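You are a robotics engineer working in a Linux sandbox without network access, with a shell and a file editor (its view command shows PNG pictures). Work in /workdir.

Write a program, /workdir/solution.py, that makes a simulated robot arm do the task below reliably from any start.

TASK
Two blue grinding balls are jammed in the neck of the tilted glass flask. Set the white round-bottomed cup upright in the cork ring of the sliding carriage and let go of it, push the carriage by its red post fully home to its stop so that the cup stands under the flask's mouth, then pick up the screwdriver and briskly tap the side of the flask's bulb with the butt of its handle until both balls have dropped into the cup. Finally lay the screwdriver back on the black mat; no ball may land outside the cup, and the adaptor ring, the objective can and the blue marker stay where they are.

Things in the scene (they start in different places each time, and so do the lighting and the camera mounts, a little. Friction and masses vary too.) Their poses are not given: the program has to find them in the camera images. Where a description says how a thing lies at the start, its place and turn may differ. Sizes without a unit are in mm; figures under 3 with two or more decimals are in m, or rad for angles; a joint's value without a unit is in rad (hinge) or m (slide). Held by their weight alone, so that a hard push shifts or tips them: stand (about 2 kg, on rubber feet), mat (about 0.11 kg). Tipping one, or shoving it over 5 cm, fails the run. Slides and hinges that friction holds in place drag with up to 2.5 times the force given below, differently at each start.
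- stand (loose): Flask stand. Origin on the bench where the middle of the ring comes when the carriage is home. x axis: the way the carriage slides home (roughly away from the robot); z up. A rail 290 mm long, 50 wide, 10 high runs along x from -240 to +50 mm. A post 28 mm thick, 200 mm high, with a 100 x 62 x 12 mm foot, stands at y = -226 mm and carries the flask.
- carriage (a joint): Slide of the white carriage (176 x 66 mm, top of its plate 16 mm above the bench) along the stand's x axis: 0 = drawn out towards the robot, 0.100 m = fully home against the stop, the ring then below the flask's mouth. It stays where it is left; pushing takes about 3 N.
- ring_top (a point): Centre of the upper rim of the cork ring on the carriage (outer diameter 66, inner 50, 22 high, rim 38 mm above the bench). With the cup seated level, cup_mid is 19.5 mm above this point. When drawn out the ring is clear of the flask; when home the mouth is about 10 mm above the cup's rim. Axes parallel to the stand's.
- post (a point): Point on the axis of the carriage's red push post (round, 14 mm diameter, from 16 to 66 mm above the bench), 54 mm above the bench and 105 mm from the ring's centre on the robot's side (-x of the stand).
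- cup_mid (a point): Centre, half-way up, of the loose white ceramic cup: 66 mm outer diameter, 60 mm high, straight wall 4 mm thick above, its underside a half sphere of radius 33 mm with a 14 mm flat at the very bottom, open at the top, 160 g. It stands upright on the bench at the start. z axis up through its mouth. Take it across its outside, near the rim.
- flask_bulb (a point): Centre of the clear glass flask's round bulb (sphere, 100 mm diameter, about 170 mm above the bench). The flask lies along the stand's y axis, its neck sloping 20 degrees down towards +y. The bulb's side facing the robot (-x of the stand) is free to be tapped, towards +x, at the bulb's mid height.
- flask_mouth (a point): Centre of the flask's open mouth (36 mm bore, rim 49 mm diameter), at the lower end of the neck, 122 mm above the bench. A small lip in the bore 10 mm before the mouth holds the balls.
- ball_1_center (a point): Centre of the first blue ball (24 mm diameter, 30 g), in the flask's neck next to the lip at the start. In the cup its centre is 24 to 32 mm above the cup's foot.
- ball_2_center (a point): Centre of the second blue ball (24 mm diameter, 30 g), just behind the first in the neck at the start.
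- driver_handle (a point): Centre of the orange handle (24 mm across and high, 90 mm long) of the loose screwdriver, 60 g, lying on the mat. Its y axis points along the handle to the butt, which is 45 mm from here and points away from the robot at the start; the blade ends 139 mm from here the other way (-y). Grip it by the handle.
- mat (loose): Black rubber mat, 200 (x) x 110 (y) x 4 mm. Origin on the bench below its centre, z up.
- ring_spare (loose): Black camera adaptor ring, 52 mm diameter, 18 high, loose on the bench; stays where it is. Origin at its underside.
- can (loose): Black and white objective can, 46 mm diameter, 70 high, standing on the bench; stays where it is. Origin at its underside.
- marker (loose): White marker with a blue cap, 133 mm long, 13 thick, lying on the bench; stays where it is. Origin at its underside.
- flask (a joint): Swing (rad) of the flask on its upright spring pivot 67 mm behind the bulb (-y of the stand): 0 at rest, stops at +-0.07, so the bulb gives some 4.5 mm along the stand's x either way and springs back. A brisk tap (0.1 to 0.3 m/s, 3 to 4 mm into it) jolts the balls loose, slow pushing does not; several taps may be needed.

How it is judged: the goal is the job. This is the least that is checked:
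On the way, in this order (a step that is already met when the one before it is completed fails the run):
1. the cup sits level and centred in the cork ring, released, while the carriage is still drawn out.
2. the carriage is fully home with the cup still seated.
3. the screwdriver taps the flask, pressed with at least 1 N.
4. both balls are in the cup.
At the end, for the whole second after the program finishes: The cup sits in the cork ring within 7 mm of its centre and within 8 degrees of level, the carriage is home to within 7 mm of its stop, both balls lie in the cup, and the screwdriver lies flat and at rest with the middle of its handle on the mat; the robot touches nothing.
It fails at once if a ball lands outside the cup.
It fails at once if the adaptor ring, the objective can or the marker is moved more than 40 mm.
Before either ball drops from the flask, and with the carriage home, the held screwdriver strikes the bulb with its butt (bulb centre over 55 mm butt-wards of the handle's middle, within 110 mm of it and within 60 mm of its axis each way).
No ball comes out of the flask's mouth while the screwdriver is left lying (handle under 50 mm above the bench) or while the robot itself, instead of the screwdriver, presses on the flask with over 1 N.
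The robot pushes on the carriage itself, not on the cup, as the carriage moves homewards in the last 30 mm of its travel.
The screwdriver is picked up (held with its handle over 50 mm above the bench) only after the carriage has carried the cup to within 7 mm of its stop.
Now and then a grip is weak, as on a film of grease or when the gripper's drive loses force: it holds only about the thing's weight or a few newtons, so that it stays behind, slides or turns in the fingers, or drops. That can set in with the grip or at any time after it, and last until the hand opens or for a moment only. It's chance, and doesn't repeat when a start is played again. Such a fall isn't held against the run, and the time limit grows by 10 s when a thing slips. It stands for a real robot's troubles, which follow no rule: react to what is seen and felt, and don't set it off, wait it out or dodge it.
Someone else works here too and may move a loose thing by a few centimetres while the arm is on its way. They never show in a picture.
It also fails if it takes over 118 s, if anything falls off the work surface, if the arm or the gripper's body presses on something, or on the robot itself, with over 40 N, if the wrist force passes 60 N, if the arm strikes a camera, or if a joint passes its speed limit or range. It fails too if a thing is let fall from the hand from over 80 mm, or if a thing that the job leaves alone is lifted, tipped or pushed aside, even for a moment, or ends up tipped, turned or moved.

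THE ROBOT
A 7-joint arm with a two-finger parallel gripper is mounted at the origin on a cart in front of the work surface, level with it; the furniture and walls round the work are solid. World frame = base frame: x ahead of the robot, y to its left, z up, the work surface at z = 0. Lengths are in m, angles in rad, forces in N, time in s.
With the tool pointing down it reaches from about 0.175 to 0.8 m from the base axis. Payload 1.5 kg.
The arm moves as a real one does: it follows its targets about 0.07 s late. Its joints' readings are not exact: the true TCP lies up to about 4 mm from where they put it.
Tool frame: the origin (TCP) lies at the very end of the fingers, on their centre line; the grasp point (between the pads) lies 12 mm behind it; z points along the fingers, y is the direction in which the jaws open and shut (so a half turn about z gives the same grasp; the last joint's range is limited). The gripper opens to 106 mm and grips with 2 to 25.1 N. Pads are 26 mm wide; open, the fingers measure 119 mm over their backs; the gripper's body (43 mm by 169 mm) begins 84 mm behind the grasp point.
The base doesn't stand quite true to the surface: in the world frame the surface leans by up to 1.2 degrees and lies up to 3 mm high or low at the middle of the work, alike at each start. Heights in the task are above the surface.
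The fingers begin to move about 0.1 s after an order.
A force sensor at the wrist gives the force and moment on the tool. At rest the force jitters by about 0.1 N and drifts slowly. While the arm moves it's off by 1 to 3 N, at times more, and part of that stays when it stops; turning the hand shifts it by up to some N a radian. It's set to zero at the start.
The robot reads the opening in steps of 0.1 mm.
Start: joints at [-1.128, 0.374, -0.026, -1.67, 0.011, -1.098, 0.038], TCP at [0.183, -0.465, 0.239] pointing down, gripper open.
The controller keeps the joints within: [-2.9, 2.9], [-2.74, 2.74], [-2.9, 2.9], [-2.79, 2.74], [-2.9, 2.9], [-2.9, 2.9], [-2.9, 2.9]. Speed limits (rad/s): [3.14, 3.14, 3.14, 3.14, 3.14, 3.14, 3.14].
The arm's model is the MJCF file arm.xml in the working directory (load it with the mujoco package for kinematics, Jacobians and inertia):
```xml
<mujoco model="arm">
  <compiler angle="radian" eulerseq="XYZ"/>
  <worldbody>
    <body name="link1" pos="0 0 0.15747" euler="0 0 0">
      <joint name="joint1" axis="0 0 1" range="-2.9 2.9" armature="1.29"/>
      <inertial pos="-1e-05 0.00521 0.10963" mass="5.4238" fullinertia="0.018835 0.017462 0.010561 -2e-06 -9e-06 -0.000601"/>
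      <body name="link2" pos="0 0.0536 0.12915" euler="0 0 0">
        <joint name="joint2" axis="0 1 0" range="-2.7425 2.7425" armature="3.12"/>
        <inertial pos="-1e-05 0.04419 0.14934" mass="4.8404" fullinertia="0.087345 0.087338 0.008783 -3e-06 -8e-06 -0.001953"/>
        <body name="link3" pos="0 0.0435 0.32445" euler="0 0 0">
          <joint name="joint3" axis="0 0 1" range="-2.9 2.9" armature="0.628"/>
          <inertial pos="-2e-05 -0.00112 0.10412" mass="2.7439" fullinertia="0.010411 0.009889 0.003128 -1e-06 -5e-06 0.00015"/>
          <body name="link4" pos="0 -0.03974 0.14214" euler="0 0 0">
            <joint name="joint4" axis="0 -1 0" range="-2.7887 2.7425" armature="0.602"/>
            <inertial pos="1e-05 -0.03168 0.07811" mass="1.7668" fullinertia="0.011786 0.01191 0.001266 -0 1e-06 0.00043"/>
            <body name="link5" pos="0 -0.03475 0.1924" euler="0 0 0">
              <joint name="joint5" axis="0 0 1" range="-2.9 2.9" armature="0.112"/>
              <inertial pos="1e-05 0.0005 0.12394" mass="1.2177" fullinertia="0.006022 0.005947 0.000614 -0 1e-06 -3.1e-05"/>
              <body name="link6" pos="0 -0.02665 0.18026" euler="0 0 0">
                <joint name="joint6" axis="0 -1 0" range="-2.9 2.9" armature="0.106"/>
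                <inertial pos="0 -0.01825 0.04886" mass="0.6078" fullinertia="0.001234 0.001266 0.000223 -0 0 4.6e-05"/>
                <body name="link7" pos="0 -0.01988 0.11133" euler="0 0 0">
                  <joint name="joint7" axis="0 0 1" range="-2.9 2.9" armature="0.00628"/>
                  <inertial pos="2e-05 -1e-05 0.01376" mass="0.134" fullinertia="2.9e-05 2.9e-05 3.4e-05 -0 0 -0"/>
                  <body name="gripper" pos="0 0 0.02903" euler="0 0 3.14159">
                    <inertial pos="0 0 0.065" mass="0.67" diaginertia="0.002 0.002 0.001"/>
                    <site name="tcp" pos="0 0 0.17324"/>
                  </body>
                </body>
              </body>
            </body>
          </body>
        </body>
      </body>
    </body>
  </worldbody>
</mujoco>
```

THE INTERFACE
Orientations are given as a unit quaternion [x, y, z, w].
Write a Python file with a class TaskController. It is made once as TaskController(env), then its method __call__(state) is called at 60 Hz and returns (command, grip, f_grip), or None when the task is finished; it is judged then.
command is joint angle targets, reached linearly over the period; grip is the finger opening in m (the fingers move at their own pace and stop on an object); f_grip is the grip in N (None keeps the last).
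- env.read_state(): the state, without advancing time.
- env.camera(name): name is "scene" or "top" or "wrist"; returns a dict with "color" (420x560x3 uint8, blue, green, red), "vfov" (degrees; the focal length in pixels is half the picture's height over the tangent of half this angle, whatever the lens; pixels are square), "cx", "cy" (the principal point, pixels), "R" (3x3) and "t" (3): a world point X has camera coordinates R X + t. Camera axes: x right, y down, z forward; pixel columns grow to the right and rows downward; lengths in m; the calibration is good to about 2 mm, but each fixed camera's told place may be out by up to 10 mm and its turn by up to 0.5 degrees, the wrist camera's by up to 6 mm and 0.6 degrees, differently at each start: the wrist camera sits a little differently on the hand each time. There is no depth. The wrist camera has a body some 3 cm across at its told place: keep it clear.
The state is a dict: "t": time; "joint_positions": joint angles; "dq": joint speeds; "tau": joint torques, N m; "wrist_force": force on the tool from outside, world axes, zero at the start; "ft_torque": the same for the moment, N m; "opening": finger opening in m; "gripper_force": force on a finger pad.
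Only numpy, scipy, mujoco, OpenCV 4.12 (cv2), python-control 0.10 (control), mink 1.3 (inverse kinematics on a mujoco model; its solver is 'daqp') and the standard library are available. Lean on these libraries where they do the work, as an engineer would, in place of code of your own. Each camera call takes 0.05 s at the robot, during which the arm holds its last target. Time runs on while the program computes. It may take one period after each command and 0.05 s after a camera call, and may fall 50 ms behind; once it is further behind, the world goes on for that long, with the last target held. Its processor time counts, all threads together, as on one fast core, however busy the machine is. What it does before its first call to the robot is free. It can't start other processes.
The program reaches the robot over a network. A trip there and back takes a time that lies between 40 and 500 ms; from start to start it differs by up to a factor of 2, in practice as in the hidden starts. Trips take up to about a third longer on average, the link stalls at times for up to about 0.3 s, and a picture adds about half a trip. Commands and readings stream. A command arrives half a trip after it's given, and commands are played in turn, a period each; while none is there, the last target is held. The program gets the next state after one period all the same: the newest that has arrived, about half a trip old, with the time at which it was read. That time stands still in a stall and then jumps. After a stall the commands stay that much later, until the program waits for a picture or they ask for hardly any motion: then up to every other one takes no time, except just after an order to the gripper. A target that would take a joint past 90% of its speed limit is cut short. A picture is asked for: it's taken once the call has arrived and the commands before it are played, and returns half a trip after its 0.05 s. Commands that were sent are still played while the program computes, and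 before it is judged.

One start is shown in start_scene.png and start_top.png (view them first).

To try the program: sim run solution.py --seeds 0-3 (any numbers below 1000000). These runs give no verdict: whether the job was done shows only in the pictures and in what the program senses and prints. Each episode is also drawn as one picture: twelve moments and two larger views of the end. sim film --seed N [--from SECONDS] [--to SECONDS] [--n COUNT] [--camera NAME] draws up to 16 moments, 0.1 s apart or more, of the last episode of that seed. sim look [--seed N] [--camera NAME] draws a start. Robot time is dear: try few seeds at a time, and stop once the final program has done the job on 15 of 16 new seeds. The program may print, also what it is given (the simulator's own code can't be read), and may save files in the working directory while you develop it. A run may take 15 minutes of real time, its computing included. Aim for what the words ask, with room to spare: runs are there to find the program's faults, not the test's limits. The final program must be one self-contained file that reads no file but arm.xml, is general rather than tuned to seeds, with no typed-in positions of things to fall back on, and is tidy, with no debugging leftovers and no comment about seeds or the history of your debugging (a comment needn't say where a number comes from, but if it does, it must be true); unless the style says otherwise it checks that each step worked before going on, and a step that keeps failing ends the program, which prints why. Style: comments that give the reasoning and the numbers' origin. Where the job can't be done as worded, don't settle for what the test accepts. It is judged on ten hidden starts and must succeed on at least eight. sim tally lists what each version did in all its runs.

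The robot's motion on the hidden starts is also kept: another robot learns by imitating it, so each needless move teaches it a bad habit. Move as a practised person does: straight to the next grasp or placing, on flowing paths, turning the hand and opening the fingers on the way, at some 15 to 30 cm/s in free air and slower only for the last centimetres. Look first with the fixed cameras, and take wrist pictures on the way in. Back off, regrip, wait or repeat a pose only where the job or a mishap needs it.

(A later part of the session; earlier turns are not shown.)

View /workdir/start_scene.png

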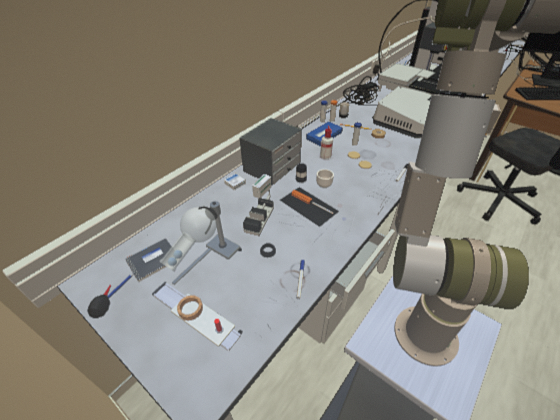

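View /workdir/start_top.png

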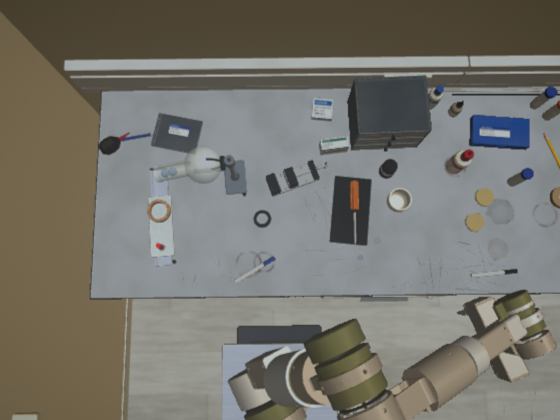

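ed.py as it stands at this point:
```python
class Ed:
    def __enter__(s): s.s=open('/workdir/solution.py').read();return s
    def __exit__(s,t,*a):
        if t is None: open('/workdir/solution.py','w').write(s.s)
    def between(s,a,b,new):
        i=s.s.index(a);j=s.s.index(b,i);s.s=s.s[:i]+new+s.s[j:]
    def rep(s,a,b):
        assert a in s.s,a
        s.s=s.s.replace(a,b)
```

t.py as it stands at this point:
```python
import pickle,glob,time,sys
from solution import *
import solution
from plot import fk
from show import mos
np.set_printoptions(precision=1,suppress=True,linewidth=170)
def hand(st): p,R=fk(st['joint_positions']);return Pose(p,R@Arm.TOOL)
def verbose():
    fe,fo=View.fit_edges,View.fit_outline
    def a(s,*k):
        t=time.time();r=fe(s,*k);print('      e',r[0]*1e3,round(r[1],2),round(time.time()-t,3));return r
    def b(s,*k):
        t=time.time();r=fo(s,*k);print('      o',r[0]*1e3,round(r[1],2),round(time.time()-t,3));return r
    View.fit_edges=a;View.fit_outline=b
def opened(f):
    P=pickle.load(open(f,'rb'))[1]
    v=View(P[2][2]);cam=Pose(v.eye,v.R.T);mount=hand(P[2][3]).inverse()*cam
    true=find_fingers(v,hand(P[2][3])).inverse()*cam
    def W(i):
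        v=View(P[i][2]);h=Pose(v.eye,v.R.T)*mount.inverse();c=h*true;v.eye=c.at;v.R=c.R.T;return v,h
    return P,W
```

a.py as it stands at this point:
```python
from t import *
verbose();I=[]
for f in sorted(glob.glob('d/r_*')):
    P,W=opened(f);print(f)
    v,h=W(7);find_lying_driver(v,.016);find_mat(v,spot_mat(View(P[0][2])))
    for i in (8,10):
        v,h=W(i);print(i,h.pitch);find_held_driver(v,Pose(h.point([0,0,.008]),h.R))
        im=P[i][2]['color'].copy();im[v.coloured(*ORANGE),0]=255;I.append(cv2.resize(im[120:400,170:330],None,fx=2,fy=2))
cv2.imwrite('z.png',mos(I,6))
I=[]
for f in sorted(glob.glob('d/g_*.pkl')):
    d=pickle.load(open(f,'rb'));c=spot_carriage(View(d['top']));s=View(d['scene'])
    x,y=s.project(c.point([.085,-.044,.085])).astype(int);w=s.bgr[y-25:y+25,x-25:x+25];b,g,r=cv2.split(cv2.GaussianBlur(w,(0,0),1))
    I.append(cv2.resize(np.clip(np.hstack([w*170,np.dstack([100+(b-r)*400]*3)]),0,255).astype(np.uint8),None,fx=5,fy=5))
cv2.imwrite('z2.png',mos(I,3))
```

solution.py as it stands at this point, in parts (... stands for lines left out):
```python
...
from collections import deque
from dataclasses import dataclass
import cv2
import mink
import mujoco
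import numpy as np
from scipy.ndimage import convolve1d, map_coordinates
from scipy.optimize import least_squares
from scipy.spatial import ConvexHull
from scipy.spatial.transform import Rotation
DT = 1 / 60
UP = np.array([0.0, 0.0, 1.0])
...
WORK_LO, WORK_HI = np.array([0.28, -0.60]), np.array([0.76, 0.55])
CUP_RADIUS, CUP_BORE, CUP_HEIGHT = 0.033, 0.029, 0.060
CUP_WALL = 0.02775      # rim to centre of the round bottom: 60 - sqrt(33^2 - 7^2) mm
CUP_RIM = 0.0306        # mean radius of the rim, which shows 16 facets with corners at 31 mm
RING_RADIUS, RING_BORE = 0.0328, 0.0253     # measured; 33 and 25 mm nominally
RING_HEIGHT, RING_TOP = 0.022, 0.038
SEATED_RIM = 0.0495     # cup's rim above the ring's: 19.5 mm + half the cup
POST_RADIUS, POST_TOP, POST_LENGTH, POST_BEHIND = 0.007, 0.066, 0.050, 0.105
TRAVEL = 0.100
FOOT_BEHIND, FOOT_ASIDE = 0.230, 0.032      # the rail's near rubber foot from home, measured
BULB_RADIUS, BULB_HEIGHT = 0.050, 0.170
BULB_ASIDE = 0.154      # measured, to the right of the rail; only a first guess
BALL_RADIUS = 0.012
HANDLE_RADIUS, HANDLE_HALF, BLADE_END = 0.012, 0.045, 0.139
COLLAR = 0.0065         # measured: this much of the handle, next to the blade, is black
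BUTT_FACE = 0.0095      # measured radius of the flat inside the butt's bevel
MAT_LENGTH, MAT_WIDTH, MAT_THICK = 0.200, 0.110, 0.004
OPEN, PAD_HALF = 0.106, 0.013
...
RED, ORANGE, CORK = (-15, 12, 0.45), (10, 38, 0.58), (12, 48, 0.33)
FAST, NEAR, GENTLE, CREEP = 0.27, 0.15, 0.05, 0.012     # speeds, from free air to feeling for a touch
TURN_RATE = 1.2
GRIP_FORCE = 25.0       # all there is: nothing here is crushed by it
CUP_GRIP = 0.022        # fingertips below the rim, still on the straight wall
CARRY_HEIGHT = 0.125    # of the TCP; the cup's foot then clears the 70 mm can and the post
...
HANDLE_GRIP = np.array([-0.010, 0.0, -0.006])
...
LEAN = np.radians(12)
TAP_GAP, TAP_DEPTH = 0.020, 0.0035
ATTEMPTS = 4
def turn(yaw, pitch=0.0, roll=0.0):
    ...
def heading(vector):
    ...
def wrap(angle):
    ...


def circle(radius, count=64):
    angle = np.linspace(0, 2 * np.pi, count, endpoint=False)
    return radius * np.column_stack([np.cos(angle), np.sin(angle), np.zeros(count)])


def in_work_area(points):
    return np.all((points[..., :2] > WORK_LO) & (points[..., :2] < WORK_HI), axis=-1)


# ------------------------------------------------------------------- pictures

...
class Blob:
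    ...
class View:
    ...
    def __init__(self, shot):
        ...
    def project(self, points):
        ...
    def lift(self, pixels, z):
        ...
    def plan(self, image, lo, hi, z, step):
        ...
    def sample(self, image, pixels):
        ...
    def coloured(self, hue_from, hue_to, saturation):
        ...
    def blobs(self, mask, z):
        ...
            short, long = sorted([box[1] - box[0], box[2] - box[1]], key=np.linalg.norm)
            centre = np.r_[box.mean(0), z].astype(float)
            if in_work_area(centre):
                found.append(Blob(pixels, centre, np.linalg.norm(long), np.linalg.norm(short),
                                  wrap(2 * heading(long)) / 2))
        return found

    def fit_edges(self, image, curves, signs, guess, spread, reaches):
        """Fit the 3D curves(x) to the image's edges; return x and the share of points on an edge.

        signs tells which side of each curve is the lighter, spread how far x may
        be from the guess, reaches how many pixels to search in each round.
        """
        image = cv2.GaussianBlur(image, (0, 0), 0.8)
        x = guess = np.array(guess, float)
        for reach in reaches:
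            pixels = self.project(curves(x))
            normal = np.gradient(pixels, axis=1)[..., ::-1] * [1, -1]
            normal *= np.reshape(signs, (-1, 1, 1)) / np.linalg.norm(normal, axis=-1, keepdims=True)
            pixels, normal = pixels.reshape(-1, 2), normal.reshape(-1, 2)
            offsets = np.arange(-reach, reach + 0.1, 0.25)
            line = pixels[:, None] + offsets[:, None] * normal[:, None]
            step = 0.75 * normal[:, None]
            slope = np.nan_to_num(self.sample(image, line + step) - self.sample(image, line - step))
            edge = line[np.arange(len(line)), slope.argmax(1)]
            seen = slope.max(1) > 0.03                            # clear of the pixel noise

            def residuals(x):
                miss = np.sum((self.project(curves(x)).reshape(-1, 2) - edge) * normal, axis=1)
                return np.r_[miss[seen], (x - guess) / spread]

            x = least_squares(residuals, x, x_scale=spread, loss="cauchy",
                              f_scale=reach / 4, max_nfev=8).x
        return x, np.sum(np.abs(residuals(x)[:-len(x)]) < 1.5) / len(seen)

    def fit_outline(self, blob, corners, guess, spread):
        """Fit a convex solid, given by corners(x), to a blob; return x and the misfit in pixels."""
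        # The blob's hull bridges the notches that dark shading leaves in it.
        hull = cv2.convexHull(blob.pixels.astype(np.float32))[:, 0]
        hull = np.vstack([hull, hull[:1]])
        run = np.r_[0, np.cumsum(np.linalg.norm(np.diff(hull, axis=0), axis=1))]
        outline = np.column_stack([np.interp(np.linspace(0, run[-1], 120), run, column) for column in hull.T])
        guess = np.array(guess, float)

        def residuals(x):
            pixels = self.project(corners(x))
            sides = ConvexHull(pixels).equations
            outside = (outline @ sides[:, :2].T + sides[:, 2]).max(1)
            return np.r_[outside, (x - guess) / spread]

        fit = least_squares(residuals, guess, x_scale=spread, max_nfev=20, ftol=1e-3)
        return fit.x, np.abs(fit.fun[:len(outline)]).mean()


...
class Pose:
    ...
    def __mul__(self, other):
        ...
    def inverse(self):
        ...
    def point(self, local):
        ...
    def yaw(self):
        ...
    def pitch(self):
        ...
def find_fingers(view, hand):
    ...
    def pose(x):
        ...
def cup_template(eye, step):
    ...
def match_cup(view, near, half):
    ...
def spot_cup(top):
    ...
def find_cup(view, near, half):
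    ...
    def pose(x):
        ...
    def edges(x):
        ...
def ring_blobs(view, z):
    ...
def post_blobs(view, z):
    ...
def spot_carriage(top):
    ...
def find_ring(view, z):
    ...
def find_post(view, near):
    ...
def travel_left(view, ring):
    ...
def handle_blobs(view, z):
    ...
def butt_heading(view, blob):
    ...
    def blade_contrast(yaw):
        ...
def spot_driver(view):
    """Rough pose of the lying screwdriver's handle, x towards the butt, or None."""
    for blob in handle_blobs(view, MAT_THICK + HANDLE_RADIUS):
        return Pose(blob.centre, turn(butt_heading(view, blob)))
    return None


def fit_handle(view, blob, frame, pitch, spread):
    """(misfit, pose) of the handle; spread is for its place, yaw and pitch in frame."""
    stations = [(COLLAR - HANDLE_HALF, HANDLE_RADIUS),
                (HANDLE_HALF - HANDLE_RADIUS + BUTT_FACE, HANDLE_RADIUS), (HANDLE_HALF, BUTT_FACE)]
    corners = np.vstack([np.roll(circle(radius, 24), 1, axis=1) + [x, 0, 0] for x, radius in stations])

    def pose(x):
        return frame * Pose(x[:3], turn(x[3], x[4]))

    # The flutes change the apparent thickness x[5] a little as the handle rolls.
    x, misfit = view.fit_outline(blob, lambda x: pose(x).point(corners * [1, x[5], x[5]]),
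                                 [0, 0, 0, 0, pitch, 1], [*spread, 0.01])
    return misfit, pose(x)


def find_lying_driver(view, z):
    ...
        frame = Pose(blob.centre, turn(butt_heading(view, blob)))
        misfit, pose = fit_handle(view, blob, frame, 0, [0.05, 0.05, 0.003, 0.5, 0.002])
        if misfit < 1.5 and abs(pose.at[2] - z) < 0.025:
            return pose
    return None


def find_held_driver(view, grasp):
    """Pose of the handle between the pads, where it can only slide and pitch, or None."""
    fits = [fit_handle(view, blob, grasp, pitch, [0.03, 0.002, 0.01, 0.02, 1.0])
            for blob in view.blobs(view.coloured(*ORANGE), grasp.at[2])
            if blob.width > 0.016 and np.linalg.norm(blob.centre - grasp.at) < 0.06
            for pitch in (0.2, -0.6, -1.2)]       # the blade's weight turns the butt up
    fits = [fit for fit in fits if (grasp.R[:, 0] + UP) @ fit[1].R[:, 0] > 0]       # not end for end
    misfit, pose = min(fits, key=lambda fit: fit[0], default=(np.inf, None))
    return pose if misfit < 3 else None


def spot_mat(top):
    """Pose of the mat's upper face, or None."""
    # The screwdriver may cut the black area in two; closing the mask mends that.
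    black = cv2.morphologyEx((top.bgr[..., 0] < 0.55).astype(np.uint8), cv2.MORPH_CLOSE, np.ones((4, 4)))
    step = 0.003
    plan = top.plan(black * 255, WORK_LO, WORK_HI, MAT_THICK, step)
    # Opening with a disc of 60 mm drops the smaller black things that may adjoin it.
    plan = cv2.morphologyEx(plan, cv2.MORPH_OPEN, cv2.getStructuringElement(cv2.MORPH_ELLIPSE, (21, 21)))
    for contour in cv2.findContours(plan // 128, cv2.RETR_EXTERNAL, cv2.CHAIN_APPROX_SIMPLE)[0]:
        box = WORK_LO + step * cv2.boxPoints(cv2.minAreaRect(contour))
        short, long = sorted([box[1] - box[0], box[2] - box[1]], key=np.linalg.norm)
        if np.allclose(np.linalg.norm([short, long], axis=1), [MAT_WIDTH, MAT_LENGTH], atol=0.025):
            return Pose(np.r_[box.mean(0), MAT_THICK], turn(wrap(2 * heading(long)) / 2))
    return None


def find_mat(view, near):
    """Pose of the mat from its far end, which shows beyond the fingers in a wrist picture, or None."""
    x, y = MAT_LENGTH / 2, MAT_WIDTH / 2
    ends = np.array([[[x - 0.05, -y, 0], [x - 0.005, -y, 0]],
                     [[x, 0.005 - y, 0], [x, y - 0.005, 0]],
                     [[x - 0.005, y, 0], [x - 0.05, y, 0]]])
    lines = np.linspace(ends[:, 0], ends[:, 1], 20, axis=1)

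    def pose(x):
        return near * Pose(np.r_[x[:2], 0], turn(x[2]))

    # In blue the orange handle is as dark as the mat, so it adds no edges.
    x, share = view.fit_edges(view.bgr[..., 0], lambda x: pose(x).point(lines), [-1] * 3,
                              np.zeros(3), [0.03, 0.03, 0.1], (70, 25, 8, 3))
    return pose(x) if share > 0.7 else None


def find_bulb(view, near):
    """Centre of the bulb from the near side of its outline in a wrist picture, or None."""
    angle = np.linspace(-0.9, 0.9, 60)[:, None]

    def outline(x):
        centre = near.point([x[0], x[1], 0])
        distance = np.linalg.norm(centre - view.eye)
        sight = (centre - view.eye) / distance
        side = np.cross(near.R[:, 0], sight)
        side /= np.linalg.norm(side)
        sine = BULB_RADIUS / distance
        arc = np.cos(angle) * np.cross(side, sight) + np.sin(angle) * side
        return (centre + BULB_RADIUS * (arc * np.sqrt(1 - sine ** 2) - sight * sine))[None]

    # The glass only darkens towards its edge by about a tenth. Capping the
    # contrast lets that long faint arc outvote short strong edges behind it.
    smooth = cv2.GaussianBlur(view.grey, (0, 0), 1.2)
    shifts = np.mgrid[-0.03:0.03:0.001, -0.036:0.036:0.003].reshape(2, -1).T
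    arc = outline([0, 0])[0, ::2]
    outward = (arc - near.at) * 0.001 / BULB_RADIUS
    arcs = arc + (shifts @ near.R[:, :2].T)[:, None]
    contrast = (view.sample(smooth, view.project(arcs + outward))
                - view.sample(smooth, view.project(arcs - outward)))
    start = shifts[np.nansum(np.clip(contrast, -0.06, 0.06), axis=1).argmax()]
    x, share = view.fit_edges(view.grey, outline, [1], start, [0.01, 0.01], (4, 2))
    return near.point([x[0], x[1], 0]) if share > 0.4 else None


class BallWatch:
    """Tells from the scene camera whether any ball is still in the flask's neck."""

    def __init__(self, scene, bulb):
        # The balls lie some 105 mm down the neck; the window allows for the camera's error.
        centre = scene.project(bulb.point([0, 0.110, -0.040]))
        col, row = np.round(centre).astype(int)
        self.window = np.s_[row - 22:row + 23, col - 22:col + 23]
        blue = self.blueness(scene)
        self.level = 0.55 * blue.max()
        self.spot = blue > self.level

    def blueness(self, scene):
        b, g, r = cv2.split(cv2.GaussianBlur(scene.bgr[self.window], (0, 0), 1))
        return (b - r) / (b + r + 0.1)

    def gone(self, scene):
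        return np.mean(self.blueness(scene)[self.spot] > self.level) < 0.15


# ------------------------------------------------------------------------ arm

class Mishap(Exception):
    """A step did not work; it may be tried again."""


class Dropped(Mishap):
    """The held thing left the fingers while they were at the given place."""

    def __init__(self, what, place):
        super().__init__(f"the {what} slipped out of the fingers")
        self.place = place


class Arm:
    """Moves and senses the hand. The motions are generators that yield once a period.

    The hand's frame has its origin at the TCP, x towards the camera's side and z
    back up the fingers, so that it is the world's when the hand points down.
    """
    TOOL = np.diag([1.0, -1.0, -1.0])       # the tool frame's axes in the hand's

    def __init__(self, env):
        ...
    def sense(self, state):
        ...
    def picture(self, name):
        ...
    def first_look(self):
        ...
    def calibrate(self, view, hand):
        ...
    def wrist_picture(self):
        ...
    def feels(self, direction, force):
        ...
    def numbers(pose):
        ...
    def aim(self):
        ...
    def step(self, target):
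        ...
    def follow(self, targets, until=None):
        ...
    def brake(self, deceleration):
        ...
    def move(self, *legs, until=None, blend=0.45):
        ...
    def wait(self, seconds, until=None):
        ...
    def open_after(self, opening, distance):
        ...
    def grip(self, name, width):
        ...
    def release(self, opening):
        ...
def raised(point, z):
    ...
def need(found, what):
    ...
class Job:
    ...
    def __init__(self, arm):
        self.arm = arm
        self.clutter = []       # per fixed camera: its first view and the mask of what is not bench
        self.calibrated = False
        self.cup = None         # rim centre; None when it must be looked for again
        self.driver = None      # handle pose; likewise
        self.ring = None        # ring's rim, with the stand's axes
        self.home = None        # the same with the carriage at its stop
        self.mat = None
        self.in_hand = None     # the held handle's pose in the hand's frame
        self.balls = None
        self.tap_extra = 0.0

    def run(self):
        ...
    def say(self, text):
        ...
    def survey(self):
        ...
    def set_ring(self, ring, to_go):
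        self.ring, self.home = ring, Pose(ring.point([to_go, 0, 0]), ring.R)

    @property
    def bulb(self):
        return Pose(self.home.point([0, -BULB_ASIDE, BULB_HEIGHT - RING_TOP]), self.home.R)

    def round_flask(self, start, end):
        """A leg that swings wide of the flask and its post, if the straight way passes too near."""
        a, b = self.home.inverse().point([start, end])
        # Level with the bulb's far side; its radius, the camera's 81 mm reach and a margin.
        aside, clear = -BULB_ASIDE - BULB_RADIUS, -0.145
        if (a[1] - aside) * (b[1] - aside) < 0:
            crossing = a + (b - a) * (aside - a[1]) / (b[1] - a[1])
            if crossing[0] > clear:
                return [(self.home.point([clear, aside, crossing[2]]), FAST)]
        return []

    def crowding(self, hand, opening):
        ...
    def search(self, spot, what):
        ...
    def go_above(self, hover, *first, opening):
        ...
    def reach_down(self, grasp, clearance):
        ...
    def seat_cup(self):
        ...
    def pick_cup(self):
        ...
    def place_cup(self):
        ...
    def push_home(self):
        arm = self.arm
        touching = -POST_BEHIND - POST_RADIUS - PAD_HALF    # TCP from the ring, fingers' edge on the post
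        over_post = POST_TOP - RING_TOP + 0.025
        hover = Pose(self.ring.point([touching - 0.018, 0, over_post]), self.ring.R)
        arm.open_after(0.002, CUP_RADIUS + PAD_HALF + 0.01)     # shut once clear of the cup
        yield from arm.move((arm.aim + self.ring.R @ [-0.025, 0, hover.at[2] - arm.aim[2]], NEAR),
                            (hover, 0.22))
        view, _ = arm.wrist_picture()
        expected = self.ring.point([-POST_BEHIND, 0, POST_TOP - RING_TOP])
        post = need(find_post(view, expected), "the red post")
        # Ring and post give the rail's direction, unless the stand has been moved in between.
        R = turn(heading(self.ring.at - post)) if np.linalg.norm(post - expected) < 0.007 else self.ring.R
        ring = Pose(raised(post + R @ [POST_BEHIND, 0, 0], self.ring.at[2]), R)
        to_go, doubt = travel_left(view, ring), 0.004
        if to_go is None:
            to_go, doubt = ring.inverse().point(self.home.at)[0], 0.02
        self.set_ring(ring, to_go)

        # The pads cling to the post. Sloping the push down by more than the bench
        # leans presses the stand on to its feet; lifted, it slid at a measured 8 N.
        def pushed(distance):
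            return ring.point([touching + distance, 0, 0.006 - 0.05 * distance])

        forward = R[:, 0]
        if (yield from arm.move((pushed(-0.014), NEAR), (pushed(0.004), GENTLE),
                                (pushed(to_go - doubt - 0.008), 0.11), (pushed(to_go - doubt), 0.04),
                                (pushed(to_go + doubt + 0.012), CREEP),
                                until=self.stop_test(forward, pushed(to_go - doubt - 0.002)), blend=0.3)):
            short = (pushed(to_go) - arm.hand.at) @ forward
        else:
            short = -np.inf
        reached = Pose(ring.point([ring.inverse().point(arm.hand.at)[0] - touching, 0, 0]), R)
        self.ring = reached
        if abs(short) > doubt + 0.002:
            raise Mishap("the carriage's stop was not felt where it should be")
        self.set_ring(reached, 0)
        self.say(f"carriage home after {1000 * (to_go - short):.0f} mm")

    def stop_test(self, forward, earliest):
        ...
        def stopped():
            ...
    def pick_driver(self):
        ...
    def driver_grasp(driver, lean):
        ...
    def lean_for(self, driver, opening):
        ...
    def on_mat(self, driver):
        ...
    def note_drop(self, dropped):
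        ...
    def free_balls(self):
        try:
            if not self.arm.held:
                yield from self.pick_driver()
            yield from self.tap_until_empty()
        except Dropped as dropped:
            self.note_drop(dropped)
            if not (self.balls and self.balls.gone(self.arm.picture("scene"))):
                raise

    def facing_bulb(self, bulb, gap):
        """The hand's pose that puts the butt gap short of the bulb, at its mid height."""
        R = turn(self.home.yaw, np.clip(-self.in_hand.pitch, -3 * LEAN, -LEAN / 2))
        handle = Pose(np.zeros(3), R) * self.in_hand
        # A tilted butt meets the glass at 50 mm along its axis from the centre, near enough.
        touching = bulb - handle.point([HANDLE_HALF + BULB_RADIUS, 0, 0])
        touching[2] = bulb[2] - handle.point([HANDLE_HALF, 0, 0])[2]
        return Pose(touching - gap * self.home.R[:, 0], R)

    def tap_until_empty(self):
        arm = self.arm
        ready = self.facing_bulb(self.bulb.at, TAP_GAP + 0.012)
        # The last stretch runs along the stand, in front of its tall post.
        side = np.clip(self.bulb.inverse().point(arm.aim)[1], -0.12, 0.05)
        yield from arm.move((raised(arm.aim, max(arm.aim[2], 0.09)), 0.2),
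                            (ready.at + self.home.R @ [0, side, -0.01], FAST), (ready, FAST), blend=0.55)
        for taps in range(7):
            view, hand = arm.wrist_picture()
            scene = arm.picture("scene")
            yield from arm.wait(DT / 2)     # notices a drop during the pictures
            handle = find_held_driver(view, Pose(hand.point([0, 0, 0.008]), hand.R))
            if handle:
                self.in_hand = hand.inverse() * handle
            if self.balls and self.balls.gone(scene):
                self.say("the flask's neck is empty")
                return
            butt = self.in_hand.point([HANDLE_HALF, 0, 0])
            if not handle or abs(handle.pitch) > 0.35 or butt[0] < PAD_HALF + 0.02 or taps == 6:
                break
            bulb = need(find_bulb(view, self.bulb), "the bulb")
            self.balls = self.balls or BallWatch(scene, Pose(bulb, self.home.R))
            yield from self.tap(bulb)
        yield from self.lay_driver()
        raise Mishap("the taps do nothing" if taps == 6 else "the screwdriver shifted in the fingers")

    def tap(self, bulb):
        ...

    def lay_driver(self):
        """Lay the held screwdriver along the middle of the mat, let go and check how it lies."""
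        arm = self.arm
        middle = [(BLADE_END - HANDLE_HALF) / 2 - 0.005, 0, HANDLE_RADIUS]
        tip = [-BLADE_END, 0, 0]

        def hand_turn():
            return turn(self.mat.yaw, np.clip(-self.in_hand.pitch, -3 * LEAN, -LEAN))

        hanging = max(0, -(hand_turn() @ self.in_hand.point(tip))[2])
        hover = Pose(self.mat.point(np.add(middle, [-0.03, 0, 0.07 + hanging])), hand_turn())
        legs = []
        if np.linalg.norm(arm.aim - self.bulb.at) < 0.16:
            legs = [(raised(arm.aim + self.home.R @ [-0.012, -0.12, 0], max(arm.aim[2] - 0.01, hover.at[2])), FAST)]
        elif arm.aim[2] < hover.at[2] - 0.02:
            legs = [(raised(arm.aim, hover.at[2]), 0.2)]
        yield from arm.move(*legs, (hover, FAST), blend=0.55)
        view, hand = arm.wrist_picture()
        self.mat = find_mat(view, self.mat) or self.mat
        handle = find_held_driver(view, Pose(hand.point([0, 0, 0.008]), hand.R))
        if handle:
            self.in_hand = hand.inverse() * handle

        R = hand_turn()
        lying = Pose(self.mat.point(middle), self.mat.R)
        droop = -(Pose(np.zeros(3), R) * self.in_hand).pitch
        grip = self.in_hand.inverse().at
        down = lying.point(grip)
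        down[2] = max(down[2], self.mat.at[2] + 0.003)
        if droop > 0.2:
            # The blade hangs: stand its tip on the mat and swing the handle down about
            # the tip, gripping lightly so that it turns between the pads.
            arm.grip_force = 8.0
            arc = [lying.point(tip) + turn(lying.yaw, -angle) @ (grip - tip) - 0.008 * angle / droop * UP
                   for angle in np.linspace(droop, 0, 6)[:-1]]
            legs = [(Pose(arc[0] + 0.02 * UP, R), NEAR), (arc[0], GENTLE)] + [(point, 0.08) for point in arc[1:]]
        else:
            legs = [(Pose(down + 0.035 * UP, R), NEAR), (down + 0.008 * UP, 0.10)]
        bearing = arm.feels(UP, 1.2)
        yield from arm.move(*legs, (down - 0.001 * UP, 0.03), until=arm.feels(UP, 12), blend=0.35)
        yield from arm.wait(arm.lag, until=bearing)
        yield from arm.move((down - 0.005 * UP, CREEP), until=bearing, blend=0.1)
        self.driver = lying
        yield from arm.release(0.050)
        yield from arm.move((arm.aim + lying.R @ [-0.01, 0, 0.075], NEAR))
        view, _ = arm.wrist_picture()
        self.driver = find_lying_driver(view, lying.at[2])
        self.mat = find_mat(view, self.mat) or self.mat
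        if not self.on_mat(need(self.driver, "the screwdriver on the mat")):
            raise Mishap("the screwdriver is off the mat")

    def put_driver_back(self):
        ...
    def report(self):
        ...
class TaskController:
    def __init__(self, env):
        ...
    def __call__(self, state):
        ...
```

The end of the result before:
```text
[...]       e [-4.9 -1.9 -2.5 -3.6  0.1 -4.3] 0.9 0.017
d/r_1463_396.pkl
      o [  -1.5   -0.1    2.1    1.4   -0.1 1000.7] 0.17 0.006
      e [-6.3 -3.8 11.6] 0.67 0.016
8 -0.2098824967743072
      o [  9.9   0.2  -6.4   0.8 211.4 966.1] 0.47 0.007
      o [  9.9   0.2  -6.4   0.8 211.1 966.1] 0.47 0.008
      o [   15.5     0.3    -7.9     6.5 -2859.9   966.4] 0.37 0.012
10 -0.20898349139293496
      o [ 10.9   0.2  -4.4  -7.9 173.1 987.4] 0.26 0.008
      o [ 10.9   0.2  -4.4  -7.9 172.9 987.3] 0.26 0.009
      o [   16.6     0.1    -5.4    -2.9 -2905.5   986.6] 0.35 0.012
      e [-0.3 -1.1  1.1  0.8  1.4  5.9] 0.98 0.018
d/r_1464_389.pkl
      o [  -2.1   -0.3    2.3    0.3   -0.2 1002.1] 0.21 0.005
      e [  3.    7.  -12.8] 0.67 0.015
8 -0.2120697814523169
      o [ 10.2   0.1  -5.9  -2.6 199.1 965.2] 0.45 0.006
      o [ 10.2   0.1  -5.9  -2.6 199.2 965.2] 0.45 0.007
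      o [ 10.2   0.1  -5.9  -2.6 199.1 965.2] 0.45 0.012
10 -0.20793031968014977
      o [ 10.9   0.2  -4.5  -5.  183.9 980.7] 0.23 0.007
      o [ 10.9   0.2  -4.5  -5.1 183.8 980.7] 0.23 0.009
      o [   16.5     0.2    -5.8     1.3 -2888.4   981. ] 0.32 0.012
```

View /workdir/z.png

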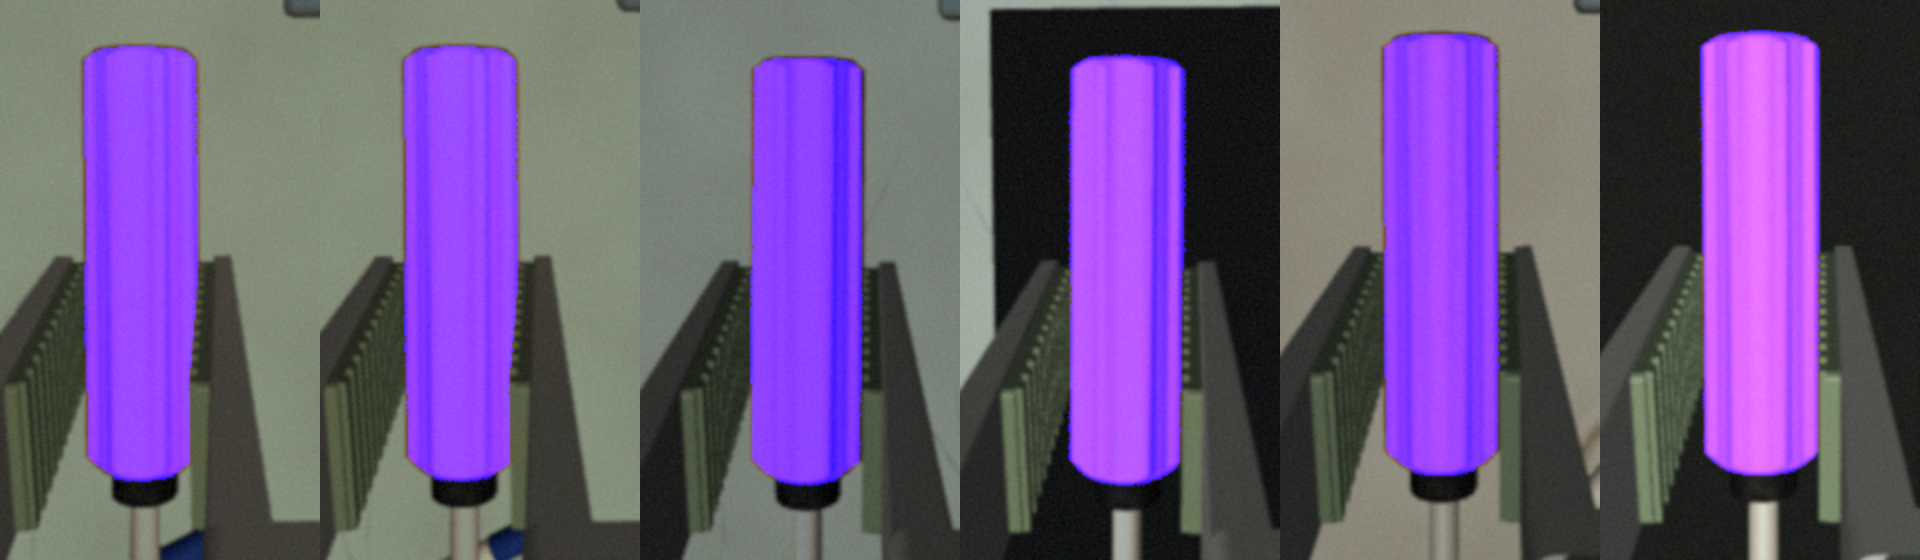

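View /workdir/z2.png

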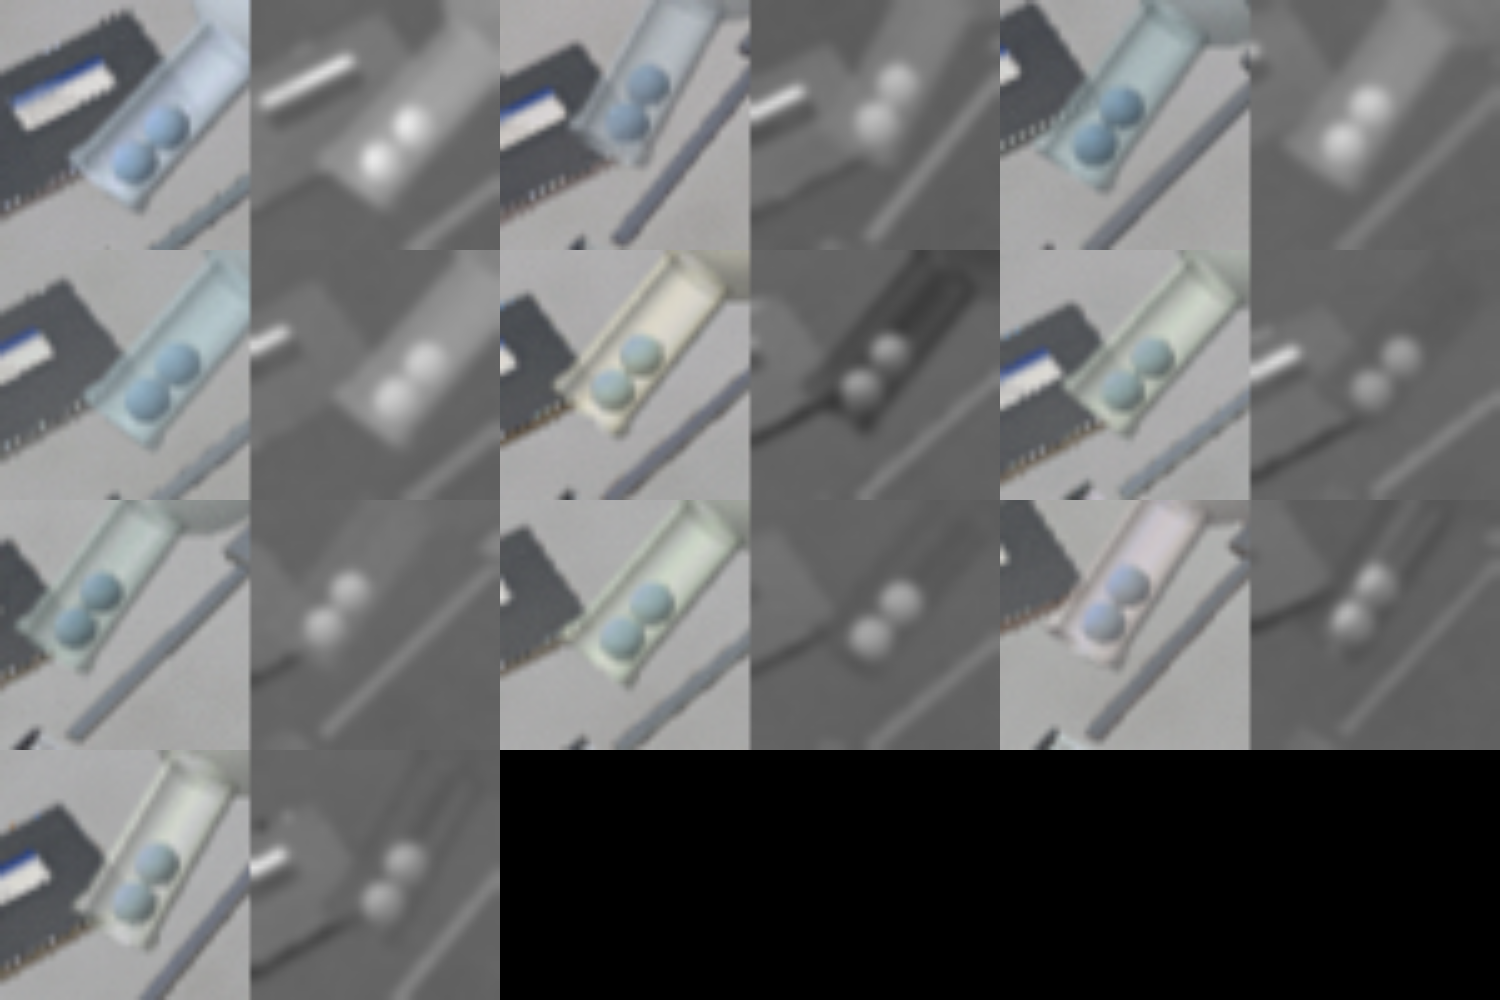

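```bash
cd /workdir; python - <<'E'
from ed import Ed
with Ed() as e:
    e.rep("def fit_outline(self, blob, corners, guess, spread):","def fit_outline(self, blob, corners, guess, spread, hidden=None):")
    e.rep('''return x and the misfit in pixels."""
''','''return x and the misfit in pixels.

        hidden(pixels) marks the parts of the outline that belong to something in front.
        """
''')
    e.rep("for column in hull.T])\n","for column in hull.T])\n        if hidden:\n            outline = outline[~hidden(outline)]\n")
    e.rep("def fit_handle(view, blob, frame, pitch, spread):","def fit_handle(view, blob, frame, pitch, spread, hidden=None):")
    e.rep("[*spread, 0.01])","[*spread, 0.01], hidden)")
    e.between("def find_held_driver","def spot_mat",'''def find_held_driver(view, hand):
    """Pose of the handle between the pads, where it can only slide and pitch, or None."""
    grasp = Pose(hand.point([0, 0, 0.005]), hand.R)

    def behind_finger(pixels):
        # The camera sits to the right of the right pad, which hides that edge of the handle.
        x, y, _ = grasp.inverse().point(view.lift(pixels, grasp.at[2])).T
        return (x < PAD_HALF) & (y < 0.004 - HANDLE_RADIUS)

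    fits = [fit_handle(view, blob, grasp, pitch, [0.03, 0.002, 0.01, 0.01, 1.0], behind_finger)
            for blob in view.blobs(view.coloured(*ORANGE), grasp.at[2])
            if blob.width > 0.016 and np.linalg.norm(blob.centre - grasp.at) < 0.06
            for pitch in (0.2, -1.0)]       # as gripped, or butt turned up by the blade's weight
    fits = [fit for fit in fits if (grasp.R[:, 0] + UP) @ fit[1].R[:, 0] > 0]       # not end for end
    misfit, pose = min(fits, key=lambda fit: fit[0], default=(np.inf, None))
    return pose if misfit < 3 else None


''')
    e.rep("    def fit_edges(",'''    def best_shift(self, image, darker, lighter, shifts, cap):
        """The shift that best puts an edge between pairs of points.

        Capping each pair's contrast lets a long faint edge outvote a short strong one.
        """
        image = cv2.GaussianBlur(image, (0, 0), 1.2)
        low, high = (self.sample(image, self.project(points + shifts[:, None])) for points in (darker, lighter))
        return shifts[np.nansum(np.clip(high - low, -cap, cap), axis=1).argmax()]

    def fit_edges(''')
    e.rep("def in_work_area",'''def level_grid(R, half_x, half_y, step_x, step_y):
    """Offsets on a grid in the xy plane of R."""
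    return np.mgrid[-half_x:half_x:step_x, -half_y:half_y:step_y].reshape(2, -1).T @ R[:, :2].T


def in_work_area''')
    e.between("    # In blue the orange","    return pose(x) if share > 0.7",'''    # In blue the orange handle is as dark as the mat, so it adds no edges.
    blue = view.bgr[..., 0]
    points = lines[:, ::2].reshape(-1, 3)
    outward = 0.003 * np.repeat([[0, -1, 0], [1, 0, 0], [0, 1, 0]], len(points) // 3, axis=0)
    shift = view.best_shift(blue, near.point(points - outward), near.point(points + outward),
                            level_grid(near.R, 0.06, 0.06, 0.003, 0.003), cap=0.5) @ near.R
    x, share = view.fit_edges(blue, lambda x: pose(x).point(lines), [-1] * 3,
                              [shift[0], shift[1], 0], [0.03, 0.03, 0.1], (14, 6, 3))
''')
    e.between("    # The glass only darkens","    return near.point([x[0]",'''    # The glass only darkens towards its edge, by about a tenth.
    arc = outline([0, 0])[0, ::2]
    outward = (arc - near.at) * 0.001 / BULB_RADIUS
    shift = view.best_shift(view.grey, arc - outward, arc + outward,
                            level_grid(near.R, 0.03, 0.036, 0.001, 0.003), cap=0.06) @ near.R
    x, share = view.fit_edges(view.grey, outline, [1], shift[:2], [0.01, 0.01], (4, 2))
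''')
    e.between("class BallWatch","# ------------------------------------------------------------------------ arm",'''class BallWatch:
    """Tells from the scene camera whether any ball is still in the flask's neck."""
    # In the bulb's frame: about where the first ball lies, and one ball further up the 20 degree neck.
    FIRST = np.array([0, 0.112, -0.047])
    NEXT = 2 * BALL_RADIUS * np.array([0, -np.cos(np.radians(20)), np.sin(np.radians(20))])

    def __init__(self, scene, bulb):
        """Find the two balls as a pair of blue discs; other blue things lie nearby."""
        first, second = scene.project(bulb.point([self.FIRST, self.FIRST + self.NEXT]))
        radius = scene.focal * BALL_RADIUS / ((bulb.at - scene.eye) @ scene.R[2])
        half, reach = 10, 16        # pixels; the camera's error is up to 10
        grid = np.stack(np.mgrid[-half:half + 1, -half:half + 1][::-1], -1)
        template = sum(np.exp(-np.sum((grid - side * (second - first)) ** 2, -1) / (0.8 * radius) ** 2)
                       for side in (-0.5, 0.5))
        window = cv2.getRectSubPix(self.blueness(scene), (2 * (half + reach) + 1,) * 2, (first + second) / 2)
        _, score, _, cell = cv2.minMaxLoc(
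            cv2.matchTemplate(window, template.astype(np.float32), cv2.TM_CCOEFF_NORMED))
        self.found = score > 0.6
        self.offset = np.subtract(cell, reach)
        self.full = self.bluest(scene, bulb)

    @staticmethod
    def blueness(scene):
        return cv2.GaussianBlur(scene.bgr[..., 0] - scene.bgr[..., 2], (0, 0), 1)

    def bluest(self, scene, bulb):
        """The bluest spot where the balls lay, against the empty neck above them."""
        places = np.r_[np.linspace(-0.25, 1.5, 8), 2.0, 2.25][:, None]
        pixels = scene.project(bulb.point(self.FIRST + places * self.NEXT)) + self.offset
        blue = scene.sample(self.blueness(scene), pixels)
        return blue[:-2].max() - blue[-2:].mean()

    def gone(self, scene, bulb):
        return self.bluest(scene, bulb) < 0.45 * self.full


''')
    e.rep("0.154 ","0.152 ");e.rep("= 0.230, 0.032","= 0.232, 0.032")
    e.rep("        touching = -POST_BEHIND - POST_RADIUS - PAD_HALF    # TCP from the ring, fingers' edge on the post\n","        # The TCP from the ring while pushing; the post nests a measured 2 mm between the fingers' edges.\n        touching = -POST_BEHIND - POST_RADIUS - PAD_HALF + 0.002\n")
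    e.rep("find_held_driver(view, Pose(hand.point([0, 0, 0.008]), hand.R))","find_held_driver(view, hand)")
    e.between("\n    @property\n    def bulb","    def round_flask","        self.bulb = Pose(self.home.point([0, -BULB_ASIDE, BULB_HEIGHT - RING_TOP]), ring.R)\n\n")
    e.rep("        self.mat = None\n","        self.bulb = None        # the bulb's centre, with the stand's axes\n        self.mat = None\n")
    e.rep('self.arm.picture("scene")))','self.arm.picture("scene"), self.bulb))')
    e.rep("            if self.balls and self.balls.gone(scene):","            bulb = find_bulb(view, self.bulb)\n            if bulb is not None:\n                self.bulb = Pose(bulb, self.home.R)\n            if self.balls and self.balls.gone(scene, self.bulb):")
    e.between('            bulb = need(find_bulb','            yield from self.tap(bulb)','''            need(bulb, "the bulb")
            if not self.balls:
                watch = BallWatch(scene, self.bulb)
                self.balls = need(watch if watch.found else None, "the balls in the neck")
''')
    e.rep("        R = turn(self.home.yaw, np.clip(-self.in_hand.pitch, -3 * LEAN, -LEAN / 2))","        R = self.levelling(self.home.yaw)")
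    e.rep("    def facing_bulb",'''    def levelling(self, yaw):
        """The hand's turn that holds the screwdriver about level, pointing along yaw."""
        return turn(yaw, -LEAN * np.clip(round(self.in_hand.pitch / LEAN), 1, 3))

    def facing_bulb''')
    e.between("\n        def hand_turn","        hanging =","        R = self.levelling(self.mat.yaw)\n")
    e.rep("R = hand_turn()","R = self.levelling(self.mat.yaw)");e.rep("hand_turn()","R")
E
cat > a.py <<'E'
from t import *
for f in sorted(glob.glob('d/g_*.pkl')):
    d=pickle.load(open(f,'rb'));c=spot_carriage(View(d['top']));s=View(d['scene'])
    w=BallWatch(s,Pose(c.point([.085,-.152,.132]),c.R));print(w.found,w.offset,w.full)
verbose();I=[]
for f in sorted(glob.glob('d/r_*')):
    P,W=opened(f);print(f)
    v,h=W(7);find_mat(v,spot_mat(View(P[0][2])))
    v,h=W(8);find_held_driver(v,h)
P,W=opened('d/r_1462_481.pkl');b=Pose(np.array([.666,.1823,.161]),turn(.275));w=BallWatch(View(P[9][2]),b);print(w.offset,w.full,w.bluest(View(P[11][2]),b))
E
python a.py
cat >> devtail.py <<'E'
_bl=BallWatch.bluest
def _b2(s,*a):
    r=_bl(s,*a);print('      blue %.3f'%r,s.offset);return r
BallWatch.bluest=_b2
E
cat solution.py devtail.py > exp.py; cat >> exp.py <<'E'
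_tap=Job.tap
def tap(s,bulb):
    a=s.arm;f=s.home.R[:,0]
    if not hasattr(s,'did'):
        s.did=1;z=s.facing_bulb(bulb,0).at
        for g in (3,1,0,-1,-2,-3,-4,-5,-6,-7,-8):
            yield from a.move((s.facing_bulb(bulb,g/1e3),.03),blend=.2);yield from a.wait(.45)
            print(g,'depth %.1f F %.2f'%((a.hand.at-z)@f*1e3,-a.force@f))
        yield from a.move((s.facing_bulb(bulb,.02),.03))
    yield from _tap(s,bulb)
Job.tap=tap
E
sim run exp.py --seeds 4
```

```text
True [1 5] 0.16399074
True [ 0 -3] 0.14355876
True [-7  1] 0.15781875
True [3 3] 0.12319863
True [-3  0] 0.21689051
True [0 0] 0.15725064
True [-10  -2] 0.15363228
True [-1  1] 0.18091454
True [-5 -4] 0.18630804
True [1 2] 0.18804374
      e [-2.9  3.1 -0.5  3.1  0.8  3.8] 0.94 0.016
d/r_1462_481.pkl
      e [ 11.7 -13.4  -5.2] 0.9 0.009
      o [ 10.4  -0.   -3.2   3.8 223.2 972.2] 0.43 0.007
      o [ 10.4  -0.   -3.2   3.7 222.7 972.2] 0.43 0.008
      e [-4.9 -1.9 -2.5 -3.6  0.1 -4.3] 0.9 0.014
d/r_1463_396.pkl
      e [-6.2 -3.8 12. ] 0.67 0.009
      o [  9.9   0.2  -3.5   4.7 233.8 969.2] 0.47 0.005
      o [  9.9   0.2  -3.5   4.8 234.1 969.2] 0.47 0.008
      e [-0.3 -1.1  1.1  0.8  1.4  5.9] 0.98 0.016
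d/r_1464_389.pkl
      e [  3.    7.  -12.8] 0.67 0.01
      o [ 10.2   0.1  -3.    2.4 226.1 969.3] 0.5 0.007
      o [ 10.2   0.1  -3.    0.9 216.9 968.4] 0.49 0.009
      e [-2.9  3.1 -0.5  3.1  0.8  3.8] 0.94 0.014
[-1  0] 0.14308883 0.010410085
seed 4: ran (41.94 s, 0.12 s of it while the program computed)
  peaks (forces smoothed over 0.04 s; joint_speed as a share of its limit): {'wrist_N': 20.28, 'joint_speed': 0.4}
  printed:
          find_fingers [ 183.9 -465.4  228.8] [-68.3   0.5   0.4]
          spot_cup [ 494.  -382.3   60. ]
          spot_carriage [540.1 338.5  38. ] [-2.2  0.   0. ]
          spot_driver [ 526.7 -185.3   16. ] [-2.9  0.   0. ]
          spot_mat [ 474. -192.    4.] [-7.9  0.   0. ]
          find_cup [ 504.8 -393.5   60.1] [-2.2  1.1 -0.5]
          find_ring [550.4 335.4  28.6]
          find_cup [473.1 341.1 142.3] [-2.3  0.2  0.1]
          find_cup [550.  335.8  77.4] [-2.4  0.3  0.2]
    [ 11.3 s] cup seated, about 1 degrees from level
          find_post [445.1 338.7  56.6]
          travel_left 81.6
    [ 15.2 s] carriage home after 81 mm
          find_lying_driver [ 534.2 -193.5   18.8] [-3.5 -0.   0. ]
          find_mat None
          find_held_driver [498.2 184.4 157.7] [-1.5  0.9 -0.1] rel [10.3  0.1  0.3]
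          find_bulb [630.6 181.6 160.6] rel [4.9 0.7 0. ]
          blue 0.160 [1 0]
    3 depth -3.1 F -0.75
    1 depth -1.2 F -0.34
    0 depth -0.3 F -0.06
    -1 depth 0.8 F 1.17
    -2 depth 1.8 F 1.62
    -3 depth 2.8 F 2.64
    -4 depth 3.5 F 3.66
    -5 depth 3.6 F 6.07
    -6 depth 3.6 F 7.26
    -7 depth 3.7 F 8.28
    -8 depth 5.0 F 6.76
    [ 33.5 s] tapped
          find_held_driver [515.4 183.8 161.6] [-1.5  1.1 -0.1] rel [10.3  0.1  0.3]
          find_bulb [630.6 181.6 160.6] rel [0. 0. 0.]
          blue 0.008 [1 0]
    [ 34.3 s] the flask's neck is empty
          find_mat None
          find_held_driver [ 495.6 -195.9   93.1] [-8.  -0.8 -0.1] rel [11.   0.1  1.8]
          find_lying_driver [ 516.1 -198.7   19.1] [-8. -0. -0.]
          find_mat None
    [ 40.1 s] screwdriver back on the mat
    d/r_1615_689.pkl
seed 4 drawn, picture: /workdir/pics/film_16_4.png
1 run
```

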